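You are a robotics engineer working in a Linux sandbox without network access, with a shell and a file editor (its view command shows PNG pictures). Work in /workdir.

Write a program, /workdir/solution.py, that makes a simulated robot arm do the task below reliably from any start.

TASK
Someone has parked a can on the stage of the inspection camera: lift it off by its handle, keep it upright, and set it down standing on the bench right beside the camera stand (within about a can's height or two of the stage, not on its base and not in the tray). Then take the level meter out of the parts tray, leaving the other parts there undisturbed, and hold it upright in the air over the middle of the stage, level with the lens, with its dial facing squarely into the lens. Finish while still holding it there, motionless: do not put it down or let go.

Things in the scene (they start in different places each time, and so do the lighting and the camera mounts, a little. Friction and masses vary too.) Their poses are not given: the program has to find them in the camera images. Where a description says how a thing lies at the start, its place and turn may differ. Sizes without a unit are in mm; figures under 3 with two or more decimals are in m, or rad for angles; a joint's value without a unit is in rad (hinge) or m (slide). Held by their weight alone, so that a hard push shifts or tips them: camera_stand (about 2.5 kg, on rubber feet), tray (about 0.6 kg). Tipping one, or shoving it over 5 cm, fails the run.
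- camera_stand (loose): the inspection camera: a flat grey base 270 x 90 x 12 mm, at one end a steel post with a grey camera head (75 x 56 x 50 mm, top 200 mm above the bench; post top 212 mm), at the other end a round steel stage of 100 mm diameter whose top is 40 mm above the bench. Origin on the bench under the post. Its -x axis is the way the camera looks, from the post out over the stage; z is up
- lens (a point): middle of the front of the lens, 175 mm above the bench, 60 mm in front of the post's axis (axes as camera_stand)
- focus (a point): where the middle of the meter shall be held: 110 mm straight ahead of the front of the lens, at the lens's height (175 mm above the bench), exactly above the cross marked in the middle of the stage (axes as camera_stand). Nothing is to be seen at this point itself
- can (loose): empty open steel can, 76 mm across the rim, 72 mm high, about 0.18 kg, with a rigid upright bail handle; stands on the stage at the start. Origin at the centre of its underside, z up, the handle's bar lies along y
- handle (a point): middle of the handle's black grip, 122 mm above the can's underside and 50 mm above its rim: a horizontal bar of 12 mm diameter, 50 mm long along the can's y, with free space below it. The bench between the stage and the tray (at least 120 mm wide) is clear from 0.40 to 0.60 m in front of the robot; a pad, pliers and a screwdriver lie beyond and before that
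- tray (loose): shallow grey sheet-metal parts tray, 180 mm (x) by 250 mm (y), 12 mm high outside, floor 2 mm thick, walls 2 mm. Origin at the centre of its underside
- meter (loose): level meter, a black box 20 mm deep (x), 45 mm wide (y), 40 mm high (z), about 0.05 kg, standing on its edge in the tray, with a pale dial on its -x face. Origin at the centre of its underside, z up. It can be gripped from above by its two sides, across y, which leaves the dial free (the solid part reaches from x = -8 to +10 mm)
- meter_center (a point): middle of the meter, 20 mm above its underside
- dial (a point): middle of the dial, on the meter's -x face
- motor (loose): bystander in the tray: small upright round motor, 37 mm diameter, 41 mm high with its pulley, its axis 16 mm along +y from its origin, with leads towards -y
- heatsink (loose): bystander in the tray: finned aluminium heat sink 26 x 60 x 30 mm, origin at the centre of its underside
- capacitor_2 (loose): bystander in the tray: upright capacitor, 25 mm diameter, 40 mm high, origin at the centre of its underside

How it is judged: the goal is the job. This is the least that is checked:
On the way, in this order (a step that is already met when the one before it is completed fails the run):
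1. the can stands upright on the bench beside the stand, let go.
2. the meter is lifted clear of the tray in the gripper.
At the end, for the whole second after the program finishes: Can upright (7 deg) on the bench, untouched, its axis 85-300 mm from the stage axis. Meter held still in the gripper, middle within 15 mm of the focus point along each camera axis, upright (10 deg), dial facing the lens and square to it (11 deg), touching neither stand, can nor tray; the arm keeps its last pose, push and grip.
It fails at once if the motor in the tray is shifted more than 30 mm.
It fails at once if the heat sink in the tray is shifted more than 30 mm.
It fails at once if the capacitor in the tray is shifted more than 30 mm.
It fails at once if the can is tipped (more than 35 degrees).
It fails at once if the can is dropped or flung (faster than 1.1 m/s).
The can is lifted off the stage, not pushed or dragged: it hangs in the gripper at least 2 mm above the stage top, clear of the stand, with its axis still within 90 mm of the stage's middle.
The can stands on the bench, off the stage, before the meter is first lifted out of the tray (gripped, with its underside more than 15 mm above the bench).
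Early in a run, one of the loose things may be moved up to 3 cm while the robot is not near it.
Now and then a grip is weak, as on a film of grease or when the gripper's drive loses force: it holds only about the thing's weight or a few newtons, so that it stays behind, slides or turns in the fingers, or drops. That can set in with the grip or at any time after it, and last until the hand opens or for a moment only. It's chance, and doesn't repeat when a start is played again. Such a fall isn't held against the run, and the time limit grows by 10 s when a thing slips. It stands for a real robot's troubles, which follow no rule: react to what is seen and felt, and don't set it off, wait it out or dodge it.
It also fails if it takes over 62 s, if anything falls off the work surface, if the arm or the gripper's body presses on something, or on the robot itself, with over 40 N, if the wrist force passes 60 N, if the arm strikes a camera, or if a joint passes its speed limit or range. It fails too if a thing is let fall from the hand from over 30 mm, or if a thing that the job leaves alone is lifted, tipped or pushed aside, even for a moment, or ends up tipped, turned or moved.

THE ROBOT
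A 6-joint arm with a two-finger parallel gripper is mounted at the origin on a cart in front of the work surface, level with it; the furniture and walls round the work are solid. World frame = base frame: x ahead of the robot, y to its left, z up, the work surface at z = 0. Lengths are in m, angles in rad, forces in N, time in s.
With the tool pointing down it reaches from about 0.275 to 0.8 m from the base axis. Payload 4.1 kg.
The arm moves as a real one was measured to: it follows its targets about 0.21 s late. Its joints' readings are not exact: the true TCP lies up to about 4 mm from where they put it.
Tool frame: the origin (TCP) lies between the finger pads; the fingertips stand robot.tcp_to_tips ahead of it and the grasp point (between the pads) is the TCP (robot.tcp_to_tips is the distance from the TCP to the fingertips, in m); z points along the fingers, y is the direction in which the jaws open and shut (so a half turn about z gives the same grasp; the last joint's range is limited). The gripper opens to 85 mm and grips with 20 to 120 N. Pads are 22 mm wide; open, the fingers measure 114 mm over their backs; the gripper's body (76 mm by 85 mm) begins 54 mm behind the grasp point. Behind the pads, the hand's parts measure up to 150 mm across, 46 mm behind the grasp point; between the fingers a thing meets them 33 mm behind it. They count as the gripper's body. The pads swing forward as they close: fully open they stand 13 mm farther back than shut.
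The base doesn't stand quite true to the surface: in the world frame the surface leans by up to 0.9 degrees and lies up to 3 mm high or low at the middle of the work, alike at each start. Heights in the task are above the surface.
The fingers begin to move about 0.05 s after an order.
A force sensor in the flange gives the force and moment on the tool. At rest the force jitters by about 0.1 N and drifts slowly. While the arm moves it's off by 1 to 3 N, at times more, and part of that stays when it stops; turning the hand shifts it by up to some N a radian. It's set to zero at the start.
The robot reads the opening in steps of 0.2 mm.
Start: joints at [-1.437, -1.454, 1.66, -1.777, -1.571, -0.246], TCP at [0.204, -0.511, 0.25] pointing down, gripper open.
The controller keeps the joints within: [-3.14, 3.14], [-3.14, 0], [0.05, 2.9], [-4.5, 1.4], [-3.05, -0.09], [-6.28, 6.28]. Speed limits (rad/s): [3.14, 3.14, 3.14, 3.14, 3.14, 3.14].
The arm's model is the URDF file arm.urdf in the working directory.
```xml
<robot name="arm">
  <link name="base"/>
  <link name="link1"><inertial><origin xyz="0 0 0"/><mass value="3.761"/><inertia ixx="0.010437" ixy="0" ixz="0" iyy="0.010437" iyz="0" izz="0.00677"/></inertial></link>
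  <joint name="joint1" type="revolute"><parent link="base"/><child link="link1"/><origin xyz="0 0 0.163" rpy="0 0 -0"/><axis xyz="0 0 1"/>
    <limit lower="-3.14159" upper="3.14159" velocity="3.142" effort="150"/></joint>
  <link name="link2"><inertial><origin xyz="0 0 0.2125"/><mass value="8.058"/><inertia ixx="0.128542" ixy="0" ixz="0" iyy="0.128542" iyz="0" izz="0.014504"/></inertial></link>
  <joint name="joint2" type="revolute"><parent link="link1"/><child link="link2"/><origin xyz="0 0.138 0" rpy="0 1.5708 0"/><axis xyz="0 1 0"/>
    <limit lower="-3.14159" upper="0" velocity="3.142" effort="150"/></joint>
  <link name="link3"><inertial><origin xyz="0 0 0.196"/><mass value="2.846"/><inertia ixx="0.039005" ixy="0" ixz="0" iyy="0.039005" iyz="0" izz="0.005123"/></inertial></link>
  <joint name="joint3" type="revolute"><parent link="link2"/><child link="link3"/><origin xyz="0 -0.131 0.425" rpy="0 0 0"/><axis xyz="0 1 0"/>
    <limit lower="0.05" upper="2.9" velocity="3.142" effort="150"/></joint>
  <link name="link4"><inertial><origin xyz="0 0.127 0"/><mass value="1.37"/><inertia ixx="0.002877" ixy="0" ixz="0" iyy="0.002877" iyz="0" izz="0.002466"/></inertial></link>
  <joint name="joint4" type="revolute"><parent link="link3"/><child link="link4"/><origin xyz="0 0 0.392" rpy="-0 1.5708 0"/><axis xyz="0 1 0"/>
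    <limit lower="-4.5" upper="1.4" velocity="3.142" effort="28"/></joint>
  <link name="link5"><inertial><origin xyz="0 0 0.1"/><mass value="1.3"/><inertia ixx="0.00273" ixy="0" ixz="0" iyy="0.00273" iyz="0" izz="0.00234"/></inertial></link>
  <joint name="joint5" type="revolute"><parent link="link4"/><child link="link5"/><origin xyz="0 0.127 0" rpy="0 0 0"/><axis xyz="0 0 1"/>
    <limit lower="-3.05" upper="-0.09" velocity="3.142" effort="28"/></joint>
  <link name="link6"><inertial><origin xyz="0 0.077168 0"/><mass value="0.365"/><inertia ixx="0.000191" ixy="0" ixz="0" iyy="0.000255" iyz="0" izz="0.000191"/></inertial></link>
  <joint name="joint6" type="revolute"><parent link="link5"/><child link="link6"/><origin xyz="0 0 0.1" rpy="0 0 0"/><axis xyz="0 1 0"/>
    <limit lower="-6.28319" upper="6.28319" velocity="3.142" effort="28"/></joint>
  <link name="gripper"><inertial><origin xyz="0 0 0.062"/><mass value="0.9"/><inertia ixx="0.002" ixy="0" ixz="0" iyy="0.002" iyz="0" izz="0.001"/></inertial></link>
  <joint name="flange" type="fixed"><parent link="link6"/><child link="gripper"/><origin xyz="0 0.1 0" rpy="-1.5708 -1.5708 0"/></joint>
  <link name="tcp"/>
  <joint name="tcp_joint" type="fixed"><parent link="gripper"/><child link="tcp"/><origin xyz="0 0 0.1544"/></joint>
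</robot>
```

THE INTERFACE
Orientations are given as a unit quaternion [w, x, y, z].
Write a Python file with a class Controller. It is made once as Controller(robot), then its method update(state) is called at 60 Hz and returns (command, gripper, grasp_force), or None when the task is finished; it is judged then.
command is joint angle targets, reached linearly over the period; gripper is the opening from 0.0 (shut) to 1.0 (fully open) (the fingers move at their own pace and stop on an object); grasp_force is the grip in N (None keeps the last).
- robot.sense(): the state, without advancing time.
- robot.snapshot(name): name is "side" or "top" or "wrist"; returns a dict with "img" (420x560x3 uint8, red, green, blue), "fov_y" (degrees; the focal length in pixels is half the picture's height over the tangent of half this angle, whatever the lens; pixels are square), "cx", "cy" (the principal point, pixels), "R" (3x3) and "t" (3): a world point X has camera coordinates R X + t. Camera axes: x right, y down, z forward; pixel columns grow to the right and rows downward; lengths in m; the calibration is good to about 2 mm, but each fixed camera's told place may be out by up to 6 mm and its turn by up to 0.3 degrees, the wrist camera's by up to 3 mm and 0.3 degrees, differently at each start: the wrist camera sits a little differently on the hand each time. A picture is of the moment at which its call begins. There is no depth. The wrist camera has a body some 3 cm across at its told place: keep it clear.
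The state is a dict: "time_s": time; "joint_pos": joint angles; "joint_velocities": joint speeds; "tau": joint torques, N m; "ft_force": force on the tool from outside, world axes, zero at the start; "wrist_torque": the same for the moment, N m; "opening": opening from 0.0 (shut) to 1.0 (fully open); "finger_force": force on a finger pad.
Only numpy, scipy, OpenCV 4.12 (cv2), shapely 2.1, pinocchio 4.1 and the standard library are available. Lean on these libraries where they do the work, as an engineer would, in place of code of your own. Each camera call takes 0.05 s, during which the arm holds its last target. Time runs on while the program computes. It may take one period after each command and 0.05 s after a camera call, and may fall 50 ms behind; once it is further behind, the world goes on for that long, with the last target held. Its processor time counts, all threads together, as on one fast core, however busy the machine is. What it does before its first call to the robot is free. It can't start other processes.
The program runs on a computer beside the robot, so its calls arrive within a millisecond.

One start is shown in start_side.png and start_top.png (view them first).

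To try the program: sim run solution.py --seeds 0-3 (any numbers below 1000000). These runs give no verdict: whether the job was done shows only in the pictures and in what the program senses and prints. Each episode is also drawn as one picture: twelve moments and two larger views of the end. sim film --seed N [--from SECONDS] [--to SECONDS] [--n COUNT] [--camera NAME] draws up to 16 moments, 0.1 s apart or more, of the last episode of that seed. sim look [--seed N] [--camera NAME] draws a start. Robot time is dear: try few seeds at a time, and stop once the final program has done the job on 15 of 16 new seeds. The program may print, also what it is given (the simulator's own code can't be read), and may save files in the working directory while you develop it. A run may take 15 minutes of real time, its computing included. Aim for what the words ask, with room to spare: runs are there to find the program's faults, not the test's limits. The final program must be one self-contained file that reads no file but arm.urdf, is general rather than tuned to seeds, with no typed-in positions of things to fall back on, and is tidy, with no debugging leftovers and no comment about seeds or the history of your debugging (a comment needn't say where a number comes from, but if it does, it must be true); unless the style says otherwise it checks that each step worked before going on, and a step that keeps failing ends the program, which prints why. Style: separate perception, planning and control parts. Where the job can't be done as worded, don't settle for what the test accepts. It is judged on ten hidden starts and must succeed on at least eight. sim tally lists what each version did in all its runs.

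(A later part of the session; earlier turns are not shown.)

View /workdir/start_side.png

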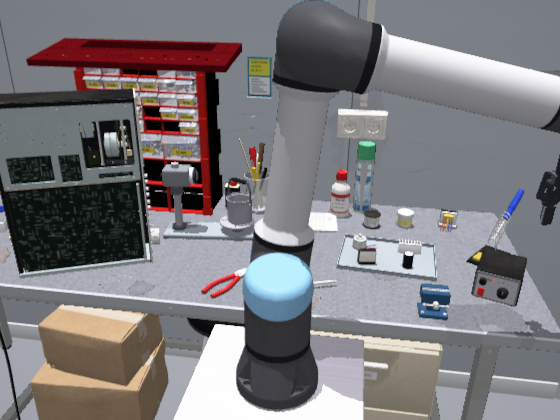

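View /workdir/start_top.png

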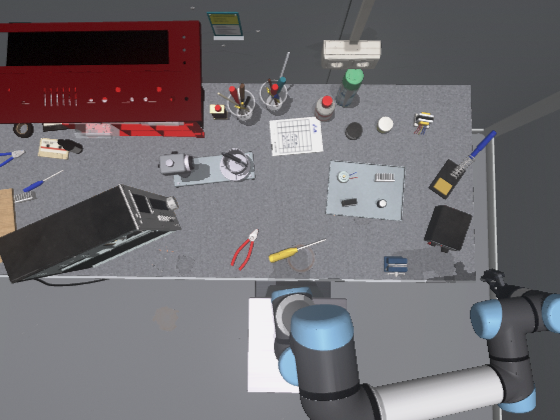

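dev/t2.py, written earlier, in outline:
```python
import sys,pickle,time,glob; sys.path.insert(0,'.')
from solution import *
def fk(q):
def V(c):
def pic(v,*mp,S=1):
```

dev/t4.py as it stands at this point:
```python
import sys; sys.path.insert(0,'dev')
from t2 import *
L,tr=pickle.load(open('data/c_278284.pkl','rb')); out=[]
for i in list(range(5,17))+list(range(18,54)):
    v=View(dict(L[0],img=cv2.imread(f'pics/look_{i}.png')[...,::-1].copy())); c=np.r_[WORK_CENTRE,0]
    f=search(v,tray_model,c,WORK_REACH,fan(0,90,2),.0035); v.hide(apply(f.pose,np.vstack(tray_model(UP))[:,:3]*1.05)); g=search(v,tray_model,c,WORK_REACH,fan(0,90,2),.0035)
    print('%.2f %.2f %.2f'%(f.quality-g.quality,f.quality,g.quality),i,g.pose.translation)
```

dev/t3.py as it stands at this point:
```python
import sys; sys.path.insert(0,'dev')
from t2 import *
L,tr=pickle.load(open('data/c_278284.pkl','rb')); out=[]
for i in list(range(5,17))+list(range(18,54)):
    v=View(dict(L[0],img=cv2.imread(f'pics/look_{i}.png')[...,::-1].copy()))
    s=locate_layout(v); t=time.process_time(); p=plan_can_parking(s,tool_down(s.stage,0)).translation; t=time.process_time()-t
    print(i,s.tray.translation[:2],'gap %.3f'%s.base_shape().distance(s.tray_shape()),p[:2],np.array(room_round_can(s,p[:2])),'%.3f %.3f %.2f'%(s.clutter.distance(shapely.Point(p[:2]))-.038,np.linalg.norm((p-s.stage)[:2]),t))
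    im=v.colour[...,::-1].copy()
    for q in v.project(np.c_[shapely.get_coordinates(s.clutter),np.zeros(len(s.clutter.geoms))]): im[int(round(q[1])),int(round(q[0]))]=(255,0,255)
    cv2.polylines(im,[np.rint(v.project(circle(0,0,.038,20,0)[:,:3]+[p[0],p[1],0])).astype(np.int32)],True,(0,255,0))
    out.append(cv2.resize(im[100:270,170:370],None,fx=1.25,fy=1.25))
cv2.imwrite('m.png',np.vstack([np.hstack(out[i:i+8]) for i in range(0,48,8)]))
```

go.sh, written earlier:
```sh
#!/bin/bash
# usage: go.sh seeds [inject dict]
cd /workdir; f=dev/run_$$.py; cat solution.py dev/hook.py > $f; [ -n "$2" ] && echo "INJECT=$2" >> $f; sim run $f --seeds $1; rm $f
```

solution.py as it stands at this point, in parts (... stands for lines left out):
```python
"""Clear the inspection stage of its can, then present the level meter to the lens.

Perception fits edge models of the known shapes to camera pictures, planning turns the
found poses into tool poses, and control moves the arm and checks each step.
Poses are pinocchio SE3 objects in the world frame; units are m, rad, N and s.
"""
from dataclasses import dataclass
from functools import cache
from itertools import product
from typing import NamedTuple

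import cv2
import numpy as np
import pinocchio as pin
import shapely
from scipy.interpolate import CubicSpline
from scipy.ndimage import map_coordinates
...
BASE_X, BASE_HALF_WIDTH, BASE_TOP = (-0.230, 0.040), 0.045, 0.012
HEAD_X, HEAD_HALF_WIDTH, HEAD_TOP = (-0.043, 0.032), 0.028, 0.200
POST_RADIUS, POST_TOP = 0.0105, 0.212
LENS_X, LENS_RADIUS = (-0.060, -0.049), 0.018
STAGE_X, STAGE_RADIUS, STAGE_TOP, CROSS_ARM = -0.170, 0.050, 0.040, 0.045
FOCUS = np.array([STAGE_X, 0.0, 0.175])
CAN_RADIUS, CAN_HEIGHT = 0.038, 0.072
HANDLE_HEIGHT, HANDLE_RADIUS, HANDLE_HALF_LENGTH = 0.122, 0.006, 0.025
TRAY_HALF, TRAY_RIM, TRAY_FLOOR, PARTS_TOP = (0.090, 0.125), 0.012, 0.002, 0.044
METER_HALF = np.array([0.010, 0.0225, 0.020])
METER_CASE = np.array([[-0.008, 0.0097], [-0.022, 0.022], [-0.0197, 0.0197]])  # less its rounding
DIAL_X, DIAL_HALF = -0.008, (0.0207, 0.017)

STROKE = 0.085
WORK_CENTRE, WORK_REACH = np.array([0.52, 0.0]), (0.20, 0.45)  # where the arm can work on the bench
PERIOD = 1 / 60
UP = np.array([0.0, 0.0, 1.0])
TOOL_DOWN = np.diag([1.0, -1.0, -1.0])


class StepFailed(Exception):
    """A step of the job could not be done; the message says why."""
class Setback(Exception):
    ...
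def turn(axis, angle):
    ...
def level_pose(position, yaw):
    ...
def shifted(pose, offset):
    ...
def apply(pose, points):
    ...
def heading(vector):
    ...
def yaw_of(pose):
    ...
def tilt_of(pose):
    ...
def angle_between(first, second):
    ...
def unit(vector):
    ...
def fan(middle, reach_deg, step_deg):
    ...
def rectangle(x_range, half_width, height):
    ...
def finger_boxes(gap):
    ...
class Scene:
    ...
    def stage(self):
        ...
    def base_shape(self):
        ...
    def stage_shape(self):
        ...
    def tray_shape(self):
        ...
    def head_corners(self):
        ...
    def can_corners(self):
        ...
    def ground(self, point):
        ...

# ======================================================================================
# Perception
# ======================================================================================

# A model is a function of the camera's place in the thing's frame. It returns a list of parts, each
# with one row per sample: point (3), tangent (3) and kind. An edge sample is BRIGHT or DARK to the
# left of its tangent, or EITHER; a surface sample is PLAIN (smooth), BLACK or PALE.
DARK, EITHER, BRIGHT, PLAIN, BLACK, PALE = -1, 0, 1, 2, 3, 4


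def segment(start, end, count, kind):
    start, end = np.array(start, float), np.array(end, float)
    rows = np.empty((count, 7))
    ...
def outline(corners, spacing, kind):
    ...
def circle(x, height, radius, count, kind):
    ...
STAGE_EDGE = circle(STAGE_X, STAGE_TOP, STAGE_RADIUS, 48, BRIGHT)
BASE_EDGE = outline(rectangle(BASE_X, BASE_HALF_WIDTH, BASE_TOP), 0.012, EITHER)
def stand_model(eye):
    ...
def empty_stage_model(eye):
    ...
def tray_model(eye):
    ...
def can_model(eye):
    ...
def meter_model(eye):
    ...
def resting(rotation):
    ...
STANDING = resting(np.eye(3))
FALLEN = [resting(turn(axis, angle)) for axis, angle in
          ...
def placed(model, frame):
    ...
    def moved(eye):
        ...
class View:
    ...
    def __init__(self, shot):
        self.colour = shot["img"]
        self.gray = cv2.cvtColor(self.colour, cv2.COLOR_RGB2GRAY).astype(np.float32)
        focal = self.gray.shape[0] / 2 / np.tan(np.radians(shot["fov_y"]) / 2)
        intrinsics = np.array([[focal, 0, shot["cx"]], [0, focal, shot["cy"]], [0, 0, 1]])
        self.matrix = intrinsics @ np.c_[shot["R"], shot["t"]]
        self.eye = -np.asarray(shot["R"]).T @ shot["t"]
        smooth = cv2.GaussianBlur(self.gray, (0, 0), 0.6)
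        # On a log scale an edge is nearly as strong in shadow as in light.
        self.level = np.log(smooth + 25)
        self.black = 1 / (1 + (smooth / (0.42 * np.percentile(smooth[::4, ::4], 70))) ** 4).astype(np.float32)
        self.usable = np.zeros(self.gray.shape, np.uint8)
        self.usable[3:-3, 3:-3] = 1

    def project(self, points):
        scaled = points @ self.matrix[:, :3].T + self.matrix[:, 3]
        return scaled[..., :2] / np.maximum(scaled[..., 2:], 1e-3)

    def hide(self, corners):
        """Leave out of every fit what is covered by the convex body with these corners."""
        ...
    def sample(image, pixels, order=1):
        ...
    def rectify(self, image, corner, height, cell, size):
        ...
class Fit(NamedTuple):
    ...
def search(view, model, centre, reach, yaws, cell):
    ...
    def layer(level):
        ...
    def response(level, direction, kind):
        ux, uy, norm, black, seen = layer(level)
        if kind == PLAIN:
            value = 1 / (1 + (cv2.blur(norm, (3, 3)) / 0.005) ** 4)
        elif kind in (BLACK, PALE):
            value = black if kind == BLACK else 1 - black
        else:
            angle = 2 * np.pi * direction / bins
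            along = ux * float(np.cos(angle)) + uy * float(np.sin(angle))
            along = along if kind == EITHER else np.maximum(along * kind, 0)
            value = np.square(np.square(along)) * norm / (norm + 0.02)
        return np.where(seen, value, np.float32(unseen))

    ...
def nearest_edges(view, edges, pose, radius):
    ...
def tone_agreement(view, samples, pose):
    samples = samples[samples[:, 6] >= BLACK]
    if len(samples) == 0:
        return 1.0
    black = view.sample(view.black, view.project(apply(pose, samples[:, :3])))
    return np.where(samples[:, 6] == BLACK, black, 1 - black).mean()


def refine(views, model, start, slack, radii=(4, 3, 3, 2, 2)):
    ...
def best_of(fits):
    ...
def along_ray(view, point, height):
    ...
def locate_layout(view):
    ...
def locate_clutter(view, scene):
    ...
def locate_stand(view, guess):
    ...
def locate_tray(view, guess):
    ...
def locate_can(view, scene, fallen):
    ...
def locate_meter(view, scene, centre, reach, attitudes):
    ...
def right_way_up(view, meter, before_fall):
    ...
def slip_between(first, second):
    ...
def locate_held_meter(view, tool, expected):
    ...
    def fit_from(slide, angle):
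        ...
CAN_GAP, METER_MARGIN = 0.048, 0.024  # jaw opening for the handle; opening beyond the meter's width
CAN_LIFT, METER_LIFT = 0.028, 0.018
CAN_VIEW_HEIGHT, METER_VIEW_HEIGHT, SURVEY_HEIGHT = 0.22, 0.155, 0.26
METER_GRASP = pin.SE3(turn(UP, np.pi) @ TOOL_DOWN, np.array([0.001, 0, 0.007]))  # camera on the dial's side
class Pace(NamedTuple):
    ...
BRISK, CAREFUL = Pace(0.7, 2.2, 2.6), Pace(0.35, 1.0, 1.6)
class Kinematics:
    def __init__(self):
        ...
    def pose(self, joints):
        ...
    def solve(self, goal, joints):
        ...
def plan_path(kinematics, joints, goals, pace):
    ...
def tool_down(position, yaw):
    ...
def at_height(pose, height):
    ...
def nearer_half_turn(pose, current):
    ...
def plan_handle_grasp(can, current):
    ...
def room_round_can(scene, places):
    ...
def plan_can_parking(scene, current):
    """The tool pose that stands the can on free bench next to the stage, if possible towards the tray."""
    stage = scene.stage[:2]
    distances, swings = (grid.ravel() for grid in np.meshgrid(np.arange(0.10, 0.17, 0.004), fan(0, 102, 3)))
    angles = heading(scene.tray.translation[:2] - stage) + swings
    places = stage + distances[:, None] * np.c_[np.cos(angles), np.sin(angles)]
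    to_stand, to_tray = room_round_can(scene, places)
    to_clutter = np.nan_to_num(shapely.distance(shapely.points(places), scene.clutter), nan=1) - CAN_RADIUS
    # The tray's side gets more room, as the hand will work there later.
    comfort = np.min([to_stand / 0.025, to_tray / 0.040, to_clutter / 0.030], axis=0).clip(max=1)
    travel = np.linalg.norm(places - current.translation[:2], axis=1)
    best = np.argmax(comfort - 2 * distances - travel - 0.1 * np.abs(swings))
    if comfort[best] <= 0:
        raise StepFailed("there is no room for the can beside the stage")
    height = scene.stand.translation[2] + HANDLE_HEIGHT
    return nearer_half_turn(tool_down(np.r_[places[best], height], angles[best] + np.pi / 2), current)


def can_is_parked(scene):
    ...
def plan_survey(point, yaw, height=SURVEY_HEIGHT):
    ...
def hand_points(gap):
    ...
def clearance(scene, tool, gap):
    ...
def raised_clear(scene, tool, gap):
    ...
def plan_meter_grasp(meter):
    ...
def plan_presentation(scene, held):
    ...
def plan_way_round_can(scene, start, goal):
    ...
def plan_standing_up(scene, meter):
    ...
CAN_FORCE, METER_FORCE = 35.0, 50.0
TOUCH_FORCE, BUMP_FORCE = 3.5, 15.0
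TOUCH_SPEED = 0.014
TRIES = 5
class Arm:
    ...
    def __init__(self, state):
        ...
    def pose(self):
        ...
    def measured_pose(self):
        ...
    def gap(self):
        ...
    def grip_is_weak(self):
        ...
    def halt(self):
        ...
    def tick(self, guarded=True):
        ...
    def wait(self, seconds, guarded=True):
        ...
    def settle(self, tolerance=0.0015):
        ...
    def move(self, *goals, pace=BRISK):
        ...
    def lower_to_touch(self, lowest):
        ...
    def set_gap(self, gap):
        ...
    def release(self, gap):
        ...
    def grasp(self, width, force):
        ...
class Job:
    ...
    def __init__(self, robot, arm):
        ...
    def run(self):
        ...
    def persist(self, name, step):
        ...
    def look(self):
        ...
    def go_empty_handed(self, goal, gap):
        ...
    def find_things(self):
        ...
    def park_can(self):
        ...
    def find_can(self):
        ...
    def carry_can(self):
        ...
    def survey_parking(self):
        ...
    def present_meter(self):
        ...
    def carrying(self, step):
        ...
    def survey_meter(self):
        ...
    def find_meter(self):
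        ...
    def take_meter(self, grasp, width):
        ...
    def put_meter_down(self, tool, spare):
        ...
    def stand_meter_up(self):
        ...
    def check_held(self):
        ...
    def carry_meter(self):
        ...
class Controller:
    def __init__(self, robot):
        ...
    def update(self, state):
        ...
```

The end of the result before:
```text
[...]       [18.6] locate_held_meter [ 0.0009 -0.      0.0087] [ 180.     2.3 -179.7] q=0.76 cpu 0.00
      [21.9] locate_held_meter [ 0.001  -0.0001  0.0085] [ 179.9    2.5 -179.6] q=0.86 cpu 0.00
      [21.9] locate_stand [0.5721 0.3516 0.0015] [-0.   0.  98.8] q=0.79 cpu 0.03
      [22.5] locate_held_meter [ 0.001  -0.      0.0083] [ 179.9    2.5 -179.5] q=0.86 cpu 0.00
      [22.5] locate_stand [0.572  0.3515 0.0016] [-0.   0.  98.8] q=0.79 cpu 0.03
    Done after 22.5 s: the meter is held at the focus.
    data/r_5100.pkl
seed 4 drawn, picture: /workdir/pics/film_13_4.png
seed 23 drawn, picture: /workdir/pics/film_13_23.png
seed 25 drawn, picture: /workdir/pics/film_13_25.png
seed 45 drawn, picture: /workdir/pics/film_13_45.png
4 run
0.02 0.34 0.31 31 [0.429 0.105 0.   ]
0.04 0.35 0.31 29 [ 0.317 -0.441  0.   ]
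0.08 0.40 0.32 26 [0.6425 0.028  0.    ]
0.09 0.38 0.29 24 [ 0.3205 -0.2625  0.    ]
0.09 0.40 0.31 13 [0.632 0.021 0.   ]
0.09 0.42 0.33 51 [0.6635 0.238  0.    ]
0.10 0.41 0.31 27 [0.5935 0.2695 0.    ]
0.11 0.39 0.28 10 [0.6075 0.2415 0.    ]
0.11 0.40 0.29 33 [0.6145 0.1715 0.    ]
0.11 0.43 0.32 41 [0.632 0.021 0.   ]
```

```bash
cd /workdir; python3 - <<'E'
import sys; sys.path.insert(0,'dev')
from t2 import *
out=[]
for f in ('r_6341','r_2115','r_2935','r_5100'):
    L,tr=pickle.load(open(f'data/{f}.pkl','rb'))
    out.append(np.hstack([cv2.resize(L[0]['img'][90:270,200:440,::-1],(560,420),interpolation=cv2.INTER_CUBIC)]+[L[i]['img'][...,::-1] for i in (3,-1)]))
cv2.imwrite('m.png',np.vstack(out))
E
```

View /workdir/m.png

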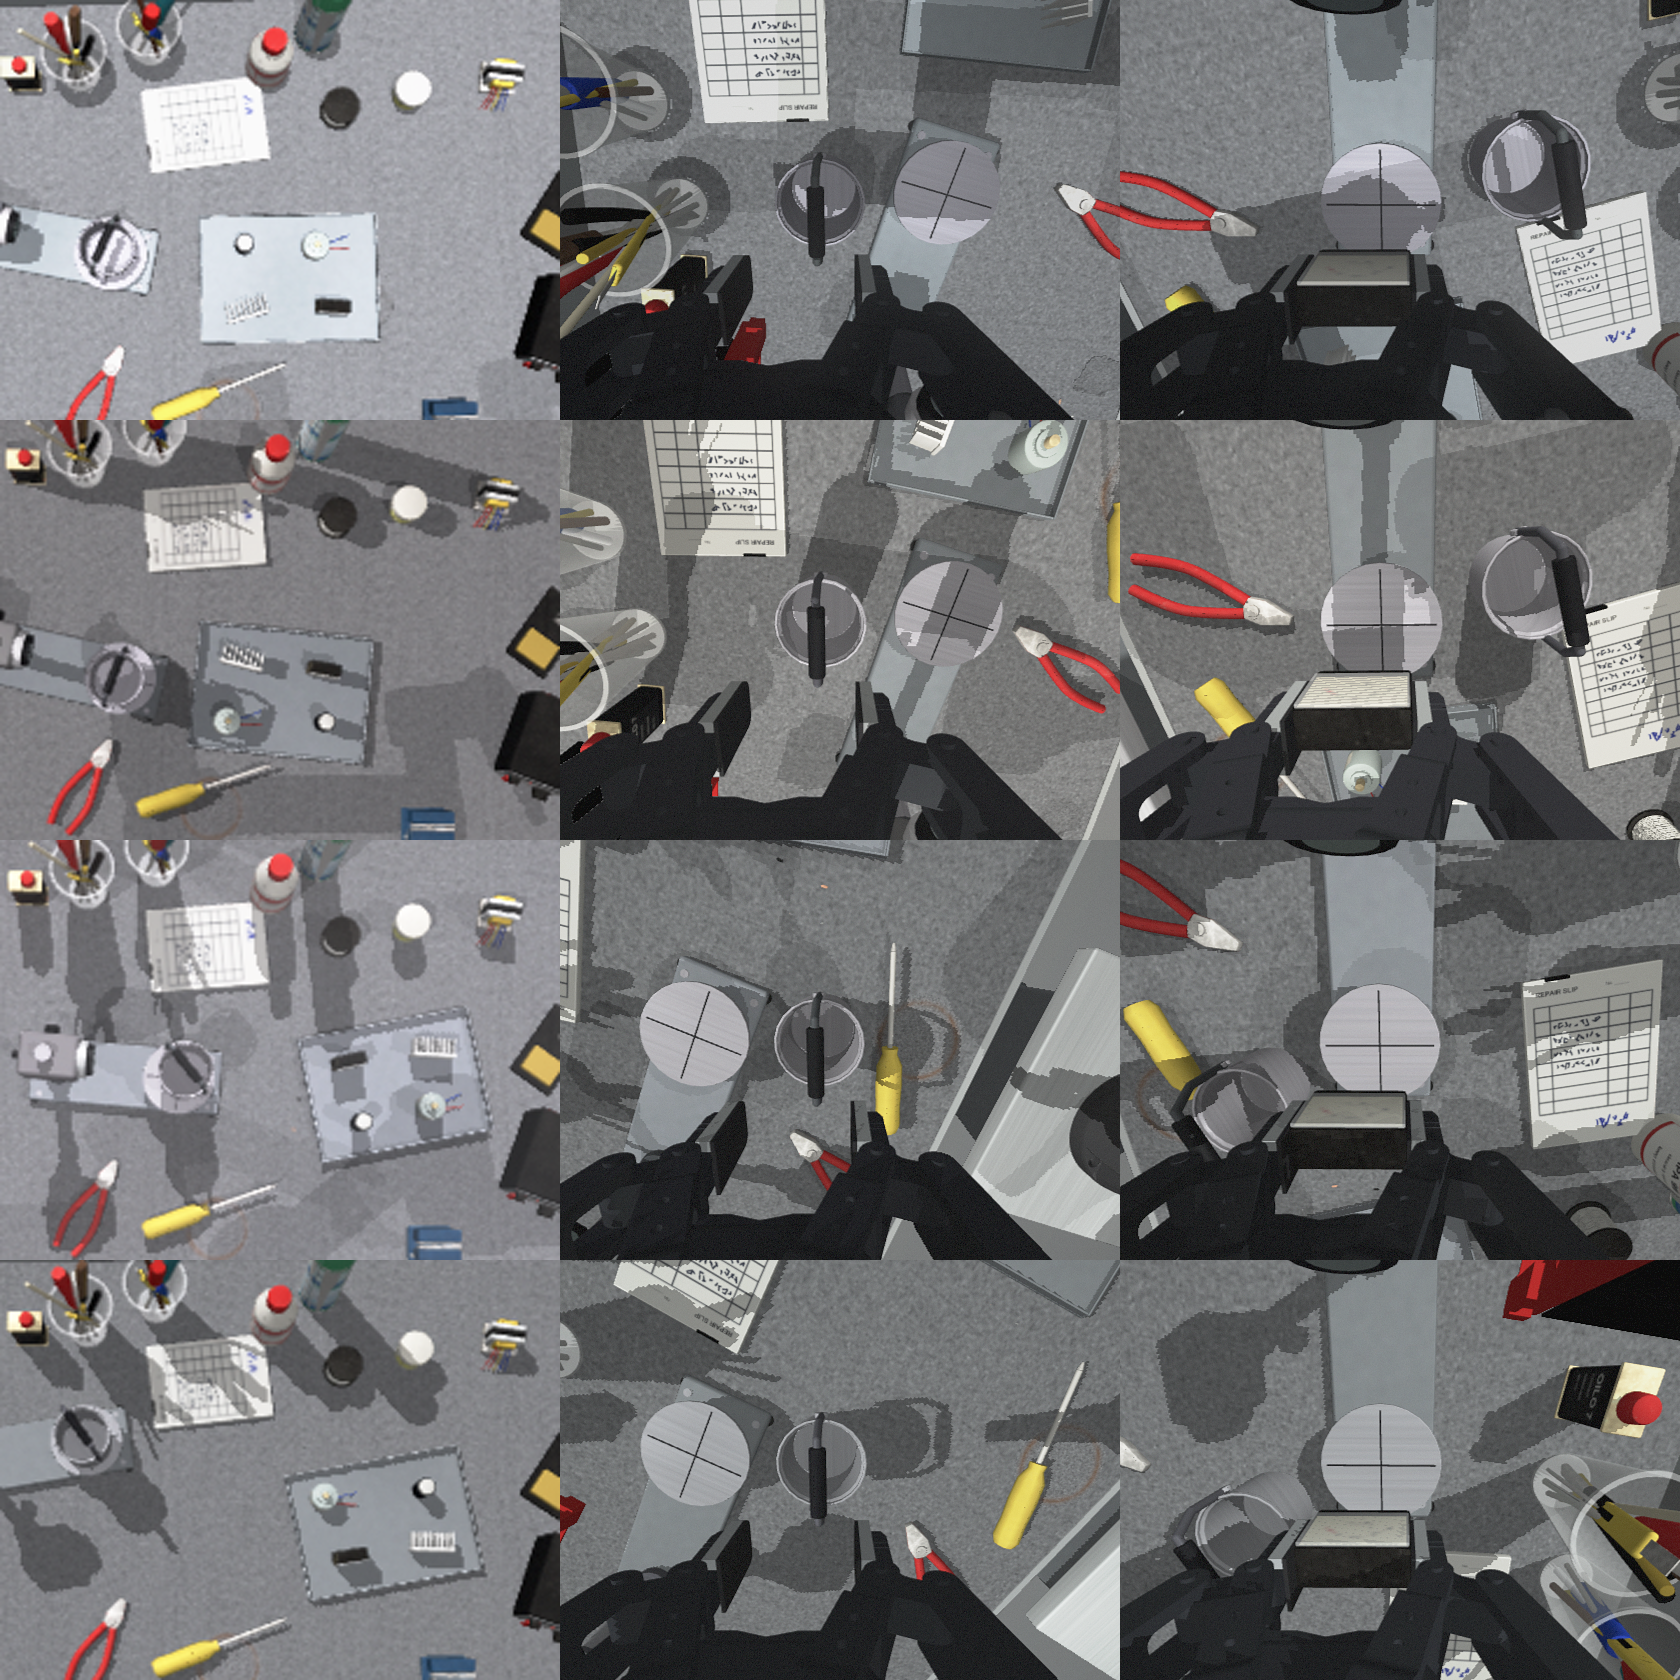

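```bash
cd /workdir; cat > dev/t5.py <<'E'
import sys; sys.path.insert(0,'dev')
from t2 import *
L,tr=pickle.load(open('data/c_278284.pkl','rb')); r=[]
for i in list(range(5,17))+list(range(18,54)):
    v=View(dict(L[0],img=cv2.imread(f'pics/look_{i}.png')[...,::-1].copy())); c=np.r_[WORK_CENTRE,0]
    f=search(v,tray_model,c,WORK_REACH,fan(0,90,2),.0035)
    im=cv2.blur(v.colour.astype(np.float32),(3,3)); t=(im[...,1]+im[...,2]-2*im[...,0])/(im.sum(2)+30)
    b=v.rectify(t,(.32,-.45),0,.004,(100,225))
    r.append((np.median(v.sample(t,v.project(apply(f.pose,tray_model(UP)[-1][:,:3]))))-np.median(b),np.percentile(b,70)-np.median(b),np.median(t)-np.median(b)))
print(np.array(r).T.round(3))
E
python3 dev/t5.py
```

```text
[[ 0.021  0.029  0.033  0.011  0.012  0.017  0.026  0.021  0.016  0.026
   0.025  0.043  0.001  0.027  0.026  0.045  0.012  0.039  0.028  0.029
   0.023  0.02   0.031  0.026  0.012  0.02   0.032  0.01   0.029  0.014
   0.027  0.004  0.026  0.015  0.037  0.035  0.04   0.017  0.042  0.029
   0.041  0.036  0.044  0.03   0.037  0.017  0.02   0.016]
 [ 0.001  0.001  0.001  0.001  0.001  0.001  0.001  0.001  0.001  0.001
   0.001  0.001  0.001  0.001  0.001  0.001  0.001  0.002  0.001  0.001
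   0.001  0.001  0.001  0.001  0.001  0.001  0.001  0.001  0.001  0.001
   0.001  0.001  0.001  0.001  0.001  0.001  0.001  0.001  0.001  0.001
   0.001  0.001  0.001  0.001  0.001  0.001  0.001  0.001]
 [-0.001  0.    -0.001 -0.002 -0.002  0.006 -0.003 -0.003  0.009 -0.004
   0.001 -0.    -0.003 -0.    -0.    -0.004 -0.003  0.    -0.001 -0.
   0.    -0.001  0.003 -0.001 -0.005  0.001 -0.001 -0.002 -0.004  0.
  -0.     0.001 -0.004 -0.004  0.004  0.     0.006 -0.002 -0.002 -0.001
  -0.     0.001 -0.003  0.007 -0.    -0.    -0.001 -0.006]]
```

```bash
cd /workdir; python3 - <<'E'
s=open('solution.py').read()
s=s.replace('''            value = 1 / (1 + (cv2.blur(norm, (3, 3)) / 0.005) ** 4)
''','''            tinted = view.rectify(view.tinted, corner, centre[2] + level, cell, size)
            value = 0.5 * tinted + 0.5 / (1 + (cv2.blur(norm, (3, 3)) / 0.005) ** 4)
''')
s=s.replace('''    def project(self, points):''','''    @cached_property
    def tinted(self):
        """1 where the grey is a little bluer than the bench's, as on painted steel; else 0."""
        red, green, blue = cv2.split(cv2.blur(self.colour.astype(np.float32), (3, 3)))
        tint = (green + blue - 2 * red) / (red + green + blue + 30)
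        tint -= np.median(tint[::4, ::4])
        return np.clip(np.minimum(tint - 0.005, 0.09 - tint) / 0.008, 0, 1)

    def project(self, points):''').replace("import cache\n","import cache, cached_property\n")
s=s.replace("is PLAIN (smooth), BLACK","is PLAIN (smooth and bluish), BLACK")
s=s.replace('''    best = np.argmax(comfort - 2 * distances - travel - 0.1 * np.abs(swings))''','''    too_far_back = np.maximum(0, places[:, 0] + CAN_RADIUS - CLEAR_BENCH_END)
    best = np.argmax(comfort - 2 * distances - travel - 0.1 * np.abs(swings) - 4 * too_far_back)''')
s=s.replace("PERIOD = 1 / 60","CLEAR_BENCH_END = 0.60  # the bench is not known to be clear farther ahead than this\nPERIOD = 1 / 60")
open('solution.py','w').write(s)
E
python3 dev/t4.py | sort -n | head -8; python3 dev/t3.py | awk '{print}' | sed -n '5p;8p;22p;24p;21p;26p'
```

```bash
cd /workdir; dev/go.sh 6 "dict(what='meter',after=1.35)"; dev/go.sh 7 "dict(what='meter',after=2.6)"; dev/go.sh 8 "dict(what='meter',after=3.6)"; dev/go.sh 9 "dict(what='can',after=2.2)"
```

```text
0.10 0.38 0.28 13 [0.611 0.245 0.   ]
0.12 0.41 0.29 24 [0.625 0.147 0.   ]
0.13 0.43 0.30 37 [0.625  0.0875 0.    ]
0.13 0.44 0.31 31 [0.429  0.1085 0.    ]
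0.16 0.43 0.28 10 [0.6075 0.245  0.    ]
0.16 0.49 0.33 51 [0.6635 0.238  0.    ]
0.17 0.45 0.28 15 [0.422 0.147 0.   ]
0.17 0.47 0.30 33 [0.6145 0.1715 0.    ]
9 [ 0.4605 -0.0875] gap 0.055 [0.6018 0.1733] [0.028 0.106] 0.030 0.116 0.05
12 [ 0.478 -0.203] gap 0.117 [ 0.5804 -0.0056] [0.0246 0.041 ] 0.047 0.136 0.04
26 [ 0.499  -0.1715] gap 0.050 [0.584  0.0263] [0.0205 0.0427] 0.024 0.120 0.04
27 [ 0.506  -0.1015] gap 0.111 [0.4134 0.0961] [0.0265 0.0405] 0.032 0.136 0.07
29 [ 0.464  -0.0805] gap 0.032 [0.5924 0.1588] [0.0257 0.0865] 0.033 0.116 0.04
31 [ 0.499  -0.2345] gap 0.097 [0.4079 0.0202] [0.0256 0.1036] 0.029 0.116 0.03
```

```text
seed 6: ran (42.98 s, 1.65 s of it while the program computed)
  peaks (forces smoothed over 0.04 s; joint_speed as a share of its limit): {'wrist_N': 13.67, 'joint_speed': 0.71}
  printed:
      [2.8] locate_can [0.4738 0.1305 0.0415] [  0.    0.1 -91.6] q=0.75 cpu 0.05
      [6.4] locate_stand [0.4865 0.2927 0.0035] [-0.1  0.  86.6] q=0.91 cpu 0.04
      [6.4] locate_tray [ 0.4975 -0.2285  0.    ] [ 0. -0. 10.] q=0.45 cpu 0.02
      [11.2] locate_can [ 0.4849 -0.0001  0.0016] [  0.2   0.4 -86.6] q=0.82 cpu 0.06
      [14.1] locate_tray [ 0.4995 -0.2325  0.    ] [ 0. -0. 10.] q=0.76 cpu 0.02
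      [14.1] locate_meter [ 0.4407 -0.1774  0.0216] [-0.  -0.  22.1] q=0.93 cpu 0.06
      [15.3] locate_meter [ 0.4403 -0.1774  0.0221] [-0.  -0.1 21.3] q=0.77 cpu 0.07
      [17.1] locate_held_meter [0.0013 0.0007 0.0067] [ 180.     2.2 -179.9] q=0.89 cpu 0.00
      [17.8] locate_held_meter [0.0011 0.     0.0072] [ 179.9    2.1 -179.9] q=0.88 cpu 0.00
      INJECT 18.4417 [ 0.4418 -0.1775  0.0964]
    18.9 s, presenting the meter: the load slipped out of the fingers
      [20.5] locate_meter [ 0.4662 -0.2291  0.0241] [  90.     0.1 -152.9] q=0.93 cpu 0.28
      [21.9] locate_meter [ 0.4628 -0.2294  0.024 ] [90.  0. 24.] q=0.72 cpu 0.29
      [34.7] locate_meter [0.4788 0.1243 0.0606] [  0.1  -0.1 124.8] q=0.81 cpu 0.58
      [36.9] locate_held_meter [0.0001 0.001  0.0057] [-180.     1.3 -179.9] q=0.83 cpu 0.00
      [37.6] locate_held_meter [0.0002 0.001  0.0056] [-180.     1.2 -179.9] q=0.79 cpu 0.00
      [41.3] locate_held_meter [0.0002 0.0009 0.0054] [-180.     1.4 -179.9] q=0.84 cpu 0.00
      [41.3] locate_stand [0.487  0.2921 0.0031] [ 0.   0.  86.7] q=0.83 cpu 0.04
      [41.5] locate_held_meter [0.0002 0.001  0.0055] [-180.     1.4 -179.8] q=0.84 cpu 0.00
      [41.5] locate_stand [0.487  0.2921 0.0029] [-0.   0.  86.7] q=0.84 cpu 0.04
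    Done after 41.5 s: the meter is held at the focus.
    data/r_3609.pkl
seed 6 drawn, picture: /workdir/pics/film_14_6.png
1 run
seed 7: ran (30.86 s, 1.89 s of it while the program computed)
  peaks (forces smoothed over 0.04 s; joint_speed as a share of its limit): {'wrist_N': 20.56, 'joint_speed': 0.76}
  printed:
      [3.1] locate_can [0.4676 0.0745 0.0405] [  0.6  -0.1 -50.5] q=0.80 cpu 0.06
      [6.7] locate_stand [0.497  0.2457 0.0015] [-0.1 -0.  82. ] q=0.83 cpu 0.04
      [6.7] locate_tray [ 0.447 -0.229  0.   ] [ 0.  0. -6.] q=0.29 cpu 0.02
      [11.4] locate_can [ 0.5635 -0.0268  0.0004] [  1.    0.  -49.8] q=0.85 cpu 0.05
      [13.0] locate_tray [ 0.445 -0.233  0.   ] [ 0.  0. -6.] q=0.67 cpu 0.02
      [13.0] locate_meter [ 0.3916 -0.2865  0.0219] [-0.  -0.  -4.8] q=0.90 cpu 0.07
      [14.2] locate_meter [ 0.3893 -0.2867  0.0216] [ 0.  -0.  -4.9] q=0.76 cpu 0.08
      [16.0] locate_held_meter [ 0.001  -0.0006  0.0092] [-180.     1.9 -179.8] q=0.82 cpu 0.09
      [16.8] locate_held_meter [ 0.0011 -0.0007  0.0091] [ 180.     2.  -179.7] q=0.83 cpu 0.00
      INJECT 18.5833 [ 0.436  -0.0955  0.1855]
    19.0 s, presenting the meter: the load slipped out of the fingers
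      [20.6] locate_meter [0.5516 0.0476 0.0099] [-171.1  -90.   145.7] q=0.91 cpu 0.56
      [22.3] locate_meter [0.5501 0.0484 0.0094] [178.1 -90.  156.4] q=0.97 cpu 0.58
    Giving up after 29.5 s: the arm does not follow its target.
    data/r_3850.pkl
seed 7 drawn, picture: /workdir/pics/film_15_7.png
1 run
seed 8: ran (22.13 s, 0.7 s of it while the program computed)
  peaks (forces smoothed over 0.04 s; joint_speed as a share of its limit): {'wrist_N': 12.14, 'joint_speed': 0.69}
  printed:
      [2.8] locate_can [0.5387 0.12   0.0411] [-0.2 -0.4 71.7] q=0.76 cpu 0.06
      [6.4] locate_stand [0.5309 0.286  0.0022] [-0.1  0.  91.6] q=0.90 cpu 0.04
      [6.4] locate_tray [ 0.444  -0.2285  0.    ] [ 0.  0. -6.] q=0.44 cpu 0.02
      [11.2] locate_can [ 0.5102 -0.0078  0.0004] [-0.2 -0.2 78. ] q=0.87 cpu 0.06
      [14.1] locate_tray [ 0.442  -0.2345  0.    ] [ 0.  0. -8.] q=0.67 cpu 0.02
      [14.1] locate_meter [ 0.4862 -0.1786  0.0217] [-0.  0. -8.] q=0.77 cpu 0.07
      [15.2] locate_meter [ 0.4855 -0.1783  0.0217] [ 0.  -0.1 -8.3] q=0.75 cpu 0.07
      [17.0] locate_held_meter [ 0.0009 -0.0008  0.0085] [-180.     1.8 -179.8] q=0.79 cpu 0.00
      [17.8] locate_held_meter [ 0.001  -0.0009  0.0084] [-180.     1.8 -179.6] q=0.83 cpu 0.01
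      [20.5] locate_held_meter [ 0.0009 -0.0008  0.0084] [-180.     2.  -179.4] q=0.81 cpu 0.01
      [20.5] locate_stand [0.5301 0.2839 0.0024] [-0.  -0.  91.5] q=0.87 cpu 0.05
      INJECT 20.65 [0.5361 0.1151 0.1856]
      [20.7] locate_held_meter [ 0.0009 -0.0009  0.0085] [ 180.     1.9 -179.3] q=0.83 cpu 0.01
      [20.7] locate_stand [0.5288 0.2837 0.0015] [-0.   0.  91.9] q=0.87 cpu 0.04
    Done after 20.7 s: the meter is held at the focus.
    data/r_5910.pkl
seed 8 drawn, picture: /workdir/pics/film_16_8.png
1 run
seed 9: ran (11.37 s, 1.15 s of it while the program computed)
  peaks (forces smoothed over 0.04 s; joint_speed as a share of its limit): {'wrist_N': 2.36, 'joint_speed': 0.75}
  printed:
      [3.0] locate_can [0.494  0.1402 0.0408] [  0.6  -0.1 -26.5] q=0.35 cpu 0.06
      INJECT 6.7833 [0.5148 0.0175 0.1906]
      [7.0] locate_stand [0.4778 0.3068 0.0021] [-0.   0.  98.1] q=0.90 cpu 0.04
      [7.0] locate_tray [ 0.5285 -0.261   0.    ] [  0.   0. -12.] q=0.38 cpu 0.02
    7.2 s, parking the can: the load slipped out of the fingers
      [8.5] locate_can [ 0.5024 -0.0167 -0.0002] [-1.2 -1.  91.5] q=0.04 cpu 0.16
    8.5 s, parking the can: no upright can is to be seen
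      [9.0] locate_can [ 0.4966 -0.0204 -0.0001] [  0.2  -0.4 -82.1] q=0.05 cpu 0.14
    9.0 s, parking the can: no upright can is to be seen
      [9.4] locate_can [ 0.5021 -0.0164 -0.0003] [-0.9 -1.1 91.3] q=0.04 cpu 0.15
    9.4 s, parking the can: no upright can is to be seen
      [9.8] locate_can [ 0.5021 -0.0158 -0.    ] [  1.1   1.4 -87.8] q=0.04 cpu 0.15
    9.8 s, parking the can: no upright can is to be seen
    Giving up after 9.8 s: parking the can went wrong 5 times.
    data/r_6936.pkl
seed 9 drawn, picture: /workdir/pics/film_17_9.png
1 run
```

```bash
cd /workdir; sim film --seed 7 --from 18.5 --to 30 --n 16 --camera side; python3 - <<'E'
import sys; sys.path.insert(0,'dev')
from t2 import *
L,tr=pickle.load(open('data/r_6936.pkl','rb')); L2,tr2=pickle.load(open('data/r_3850.pkl','rb'))
cv2.imwrite('m.png',np.vstack([np.hstack([L[i]['img'][...,::-1] for i in (1,2,3)]),np.hstack([L2[i]['img'][...,::-1] for i in (-4,-3,-1)])]))
for s,q in tr2[-200::10]: print(round(s['time_s'],2),q,(q-s['joint_pos']),s['ft_force'].round(1),round(s['opening'],3),fk(s['joint_pos']).translation)
E
```

View /workdir/m.png

View /workdir/pics/film_15_7.png

```text
picture: /workdir/pics/part_0_7.png
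26.14 [ 0.2066 -1.2332  2.1367 -2.8802 -2.4349  1.6502] [-0.0086 -0.0056  0.1062 -0.324   0.0328 -0.4614] [-0.6 -0.1  0.3] 0.812 [0.5438 0.0525 0.1433]
26.31 [ 0.1847 -1.2414  2.198  -3.0676 -2.3634  1.3425] [-0.0234 -0.0092  0.0873 -0.2677  0.0776 -0.4197] [-0.7  0.6  0.6] 0.812 [0.5424 0.0528 0.1424]
26.48 [ 0.1548 -1.2575  2.247  -3.1929 -2.2744  1.0851] [-0.0351 -0.0179  0.0703 -0.1924  0.1066 -0.3599] [-0.8  1.6 -0.1] 0.812 [0.5411 0.0528 0.1418]
26.64 [ 0.1209 -1.2793  2.2851 -3.2659 -2.1814  0.8747] [-0.0421 -0.0258  0.0552 -0.1215  0.1181 -0.2984] [-1.1  0.8  0.6] 0.812 [0.5401 0.053  0.1413]
26.81 [ 0.0872 -1.3028  2.313  -3.3013 -2.0948  0.7052] [-0.0438 -0.0296  0.0416 -0.0662  0.115  -0.2425] [-2.5  2.3 -0.4] 0.812 [0.5395 0.0532 0.1411]
26.98 [ 0.057  -1.3248  2.3322 -3.3126 -2.0212  0.572 ] [-0.0408 -0.0291  0.0295 -0.0282  0.1017 -0.1927] [-2.5  1.4 -1.3] 0.812 [0.539  0.0535 0.1408]
27.14 [ 0.0325 -1.343   2.3443 -3.311  -1.9635  0.4713] [-0.0345 -0.0254  0.0195 -0.0057  0.0827 -0.1482] [-2.3  1.3 -0.3] 0.812 [0.5385 0.0537 0.1406]
27.31 [ 0.0145 -1.3566  2.3515 -3.3046 -1.9222  0.4   ] [-0.0265 -0.0198  0.012   0.0049  0.0618 -0.108 ] [-2.4  1.8 -1. ] 0.812 [0.5382 0.0539 0.1404]
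27.48 [ 0.0029 -1.3654  2.3554 -3.2982 -1.8959  0.3547] [-0.0182 -0.0137  0.0069  0.0076  0.0418 -0.0724] [-3.  2. -1.] 0.812 [0.538  0.0541 0.1403]
27.64 [-0.0032 -1.37    2.3573 -3.2942 -1.882   0.3306] [-0.0107 -0.0081  0.0036  0.006   0.0245 -0.0423] [-3.1  2.  -1. ] 0.812 [0.5378 0.0542 0.1402]
27.81 [-0.0055 -1.3442  2.3649 -3.3272 -1.877   0.322 ] [-0.0049  0.0229  0.0083 -0.03    0.0113 -0.0195] [-3.1  2.  -0.3] 0.812 [0.5377 0.0543 0.1398]
27.98 [-0.0057 -1.2424  2.3836 -3.4475 -1.8764  0.321 ] [-0.0016  0.1033  0.0199 -0.1219  0.0035 -0.006 ] [-3.   1.6 -0.3] 0.812 [0.5378 0.0544 0.1314]
28.14 [-0.0057 -1.1045  2.3928 -3.5946 -1.8764  0.321 ] [-0.0004  0.1608  0.0146 -0.1742  0.0008 -0.0014] [-3.8  1.9 -1. ] 0.812 [0.5384 0.0544 0.1042]
28.31 [-0.0057 -1.0163  2.3905 -3.6805 -1.8764  0.321 ] [-0.0001  0.1293  0.0018 -0.1311  0.0002 -0.0003] [-2.8  2.6 -1. ] 0.812 [0.5388 0.0544 0.0662]
28.48 [-0.0057 -1.0033  2.3896 -3.6927 -1.8764  0.321 ] [ 0.0001  0.0479 -0.0006 -0.0483  0.     -0.    ] [-3.5  1.8 -1.6] 0.812 [0.5382 0.0543 0.0373]
28.64 [-0.0057 -1.0033  2.3896 -3.6927 -1.8764  0.321 ] [ 0.0002  0.0115  0.     -0.0106  0.0008  0.0002] [-1.3 -1.8  8.2] 0.812 [0.538  0.0541 0.027 ]
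28.81 [-0.0057 -1.0033  2.3896 -3.6927 -1.8764  0.321 ] [0.0006 0.0036 0.001  0.0003 0.0019 0.0005] [ 1.  -4.8 15.3] 0.812 [0.5386 0.0536 0.0257]
28.98 [-0.0057 -1.0033  2.3896 -3.6927 -1.8764  0.321 ] [0.0006 0.002  0.0011 0.0027 0.0021 0.0006] [ 0.4 -5.  17.5] 0.812 [0.5387 0.0535 0.0254]
29.14 [-0.0057 -1.0033  2.3896 -3.6927 -1.8764  0.321 ] [0.0006 0.0017 0.0012 0.0032 0.0022 0.0005] [ 0.2 -4.9 17.9] 0.812 [0.5387 0.0535 0.0254]
29.31 [-0.0057 -1.0033  2.3896 -3.6927 -1.8764  0.321 ] [0.0006 0.0016 0.0011 0.0033 0.0021 0.0006] [ 0.4 -5.  17.8] 0.812 [0.5387 0.0535 0.0253]
```

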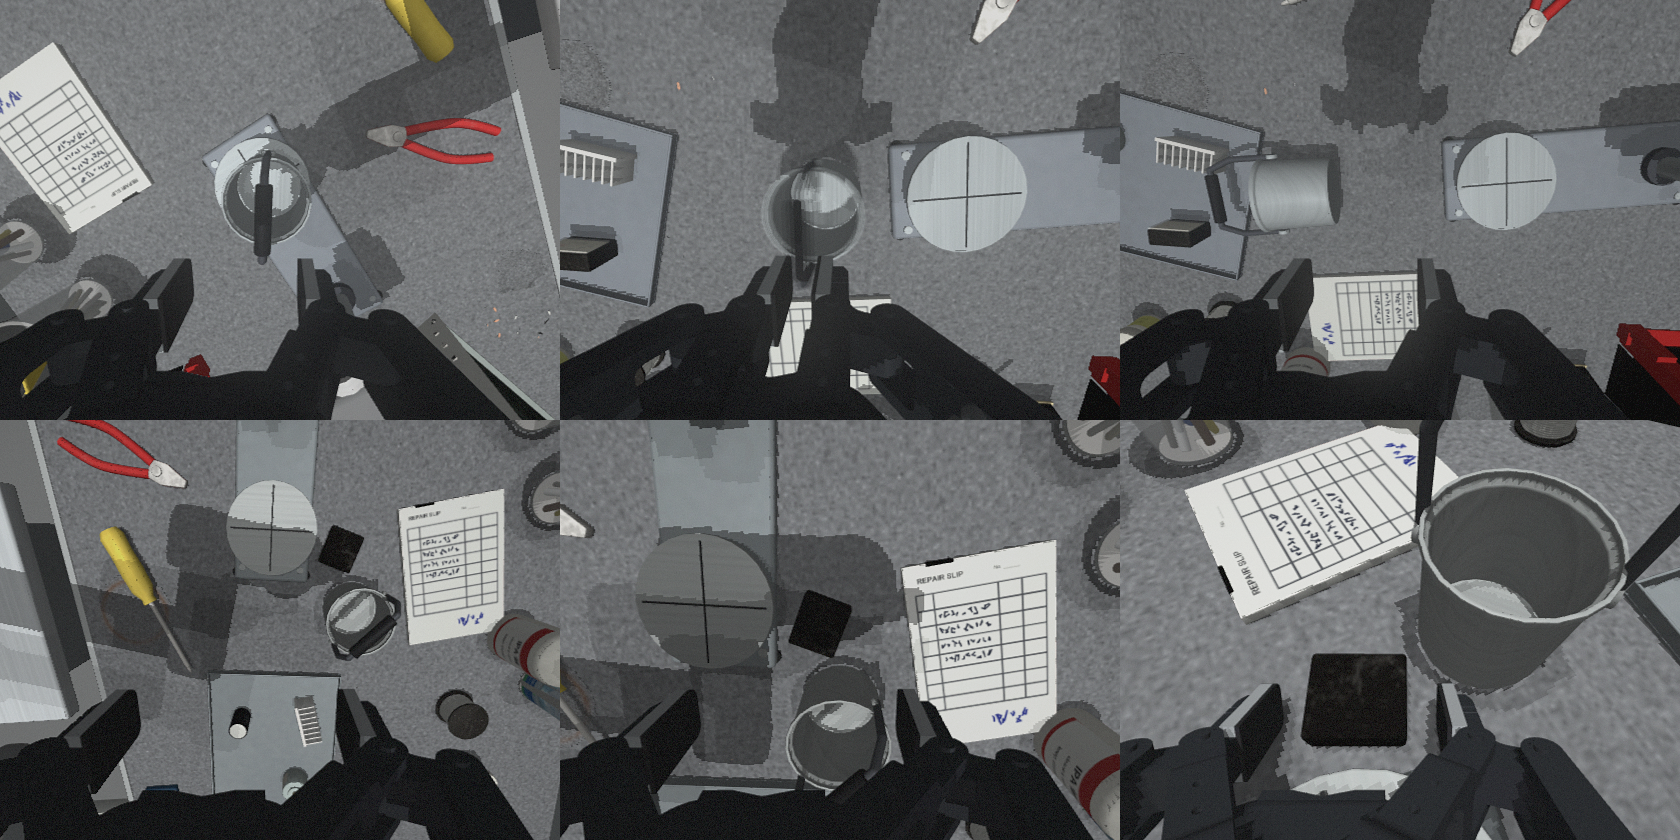

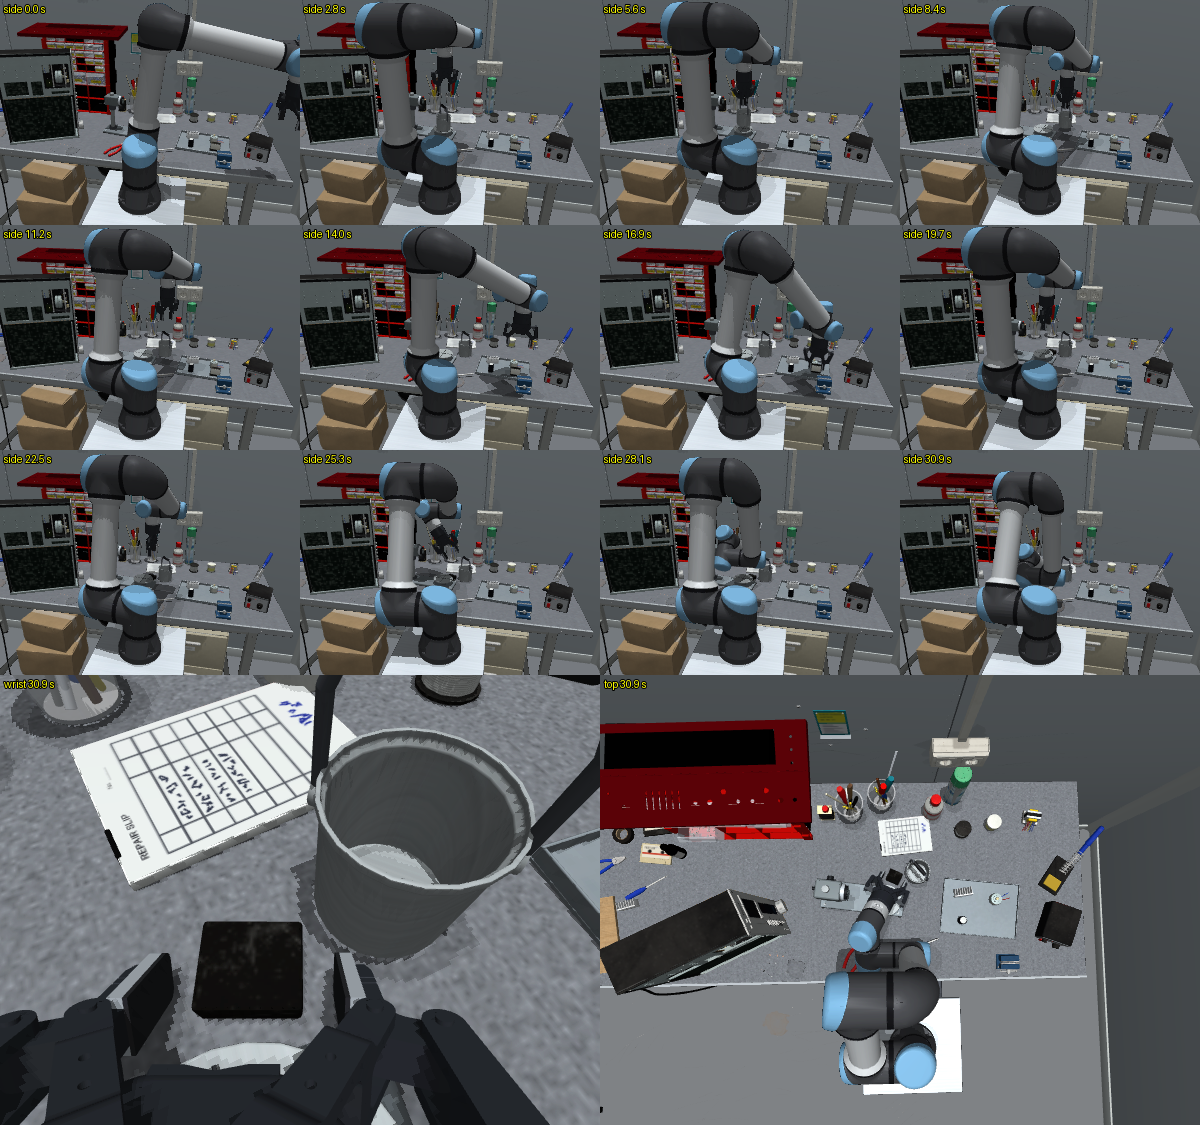

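```bash
cd /workdir; python3 - <<'E'
s=open('solution.py').read()
s=s.replace("    return np.where(samples[:, 6] == BLACK, black, 1 - black).mean()","    return 0.5 + 0.5 * np.where(samples[:, 6] == BLACK, black, 1 - black).mean()")
s=s.replace("value = black if kind == BLACK else 1 - black","value = 0.2 + 0.8 * (black if kind == BLACK else 1 - black)")
s=s.replace("(0.42 * np.percentile","(0.46 * np.percentile")
open('solution.py','w').write(s)
E
cat > dev/t6.py <<'E'
import sys; sys.path.insert(0,'dev')
from t2 import *
for f in sorted(glob.glob('data/r_*.pkl')):
    L,tr=pickle.load(open(f,'rb')); W=[V(c) for c in L]
    s=locate_layout(W[0]); c=locate_can(W[1],s,False); s.can=c.pose
    for b in [np.vstack(s.can_corners())]: W[1].hide(b)
    st=locate_stand(W[1],s.stand); ty=locate_tray(W[1],s.tray); ref=locate_stand(W[2],s.stand)
    g=np.array([STAGE_X,0,0])
    print(f,'can %.2f'%c.quality,'stand %.2f'%st.quality,(st.pose.act(g)-ref.pose.act(g))*1000,'%.1f'%np.degrees(angle_between(st.pose,ref.pose)),'tray %.2f'%ty.quality,(ty.pose.translation-s.tray.translation)[:2],(ref.pose.act(g)-s.stand.act(g))[:2])
    if '6936' in f: print('tipped',locate_can(W[3],Scene(s.stand,s.tray,level_pose([.51,0,0],0)),True).quality)
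E
python3 dev/t6.py
```

```text
data/r_2115.pkl can 0.69 stand 0.71 [ 0.1181 -1.4325 -3.2322] 0.0 tray 0.45 [0.008 0.008] [-0.0006  0.007 ]
data/r_2935.pkl can 0.77 stand 0.72 [ 0.9043 -2.638  -4.1088] 0.5 tray 0.29 [0.02 0.  ] [0.0096 0.0072]
data/r_3609.pkl can 0.84 stand 0.83 [ 0.0227  0.8696 -4.824 ] 0.2 tray 0.36 [0.004 0.002] [0.0004 0.0057]
data/r_3850.pkl can 0.84 stand 0.66 [ 1.8691  1.2964 -2.7307] 0.2 tray 0.32 [0.002 0.   ] [0.0027 0.0014]
data/r_5100.pkl can 0.77 stand 0.70 [ 2.1324 -0.2233 -2.9971] 0.6 tray 0.17 [0.06  0.032] [-0.0043  0.0087]
data/r_5910.pkl can 0.80 stand 0.78 [-0.1507  0.6705 -1.3988] 0.5 tray 0.39 [0.008 0.004] [-0.0004  0.0059]
data/r_6280.pkl can 0.61 stand 0.64 [-0.4413  0.9935 -4.523 ] 0.3 tray 0.35 [0.006 0.008] [0.0018 0.0085]
data/r_6338.pkl can 0.85 stand 0.69 [-0.6516 -0.4661 -1.1824] 0.1 tray 0.29 [ 0.01  -0.002] [0.003 0.003]
data/r_6341.pkl can 0.73 stand 0.80 [ 1.0579  1.3161 -1.0588] 0.4 tray 0.49 [0.014 0.002] [ 0.0088 -0.0011]
data/r_6936.pkl can 0.62 stand 0.62 [-0.1526 -0.1322 -2.5561] 0.5 tray 0.17 [0.038 0.038] [-0.0062 -0.0016]
tipped 0.13274882973962576
```

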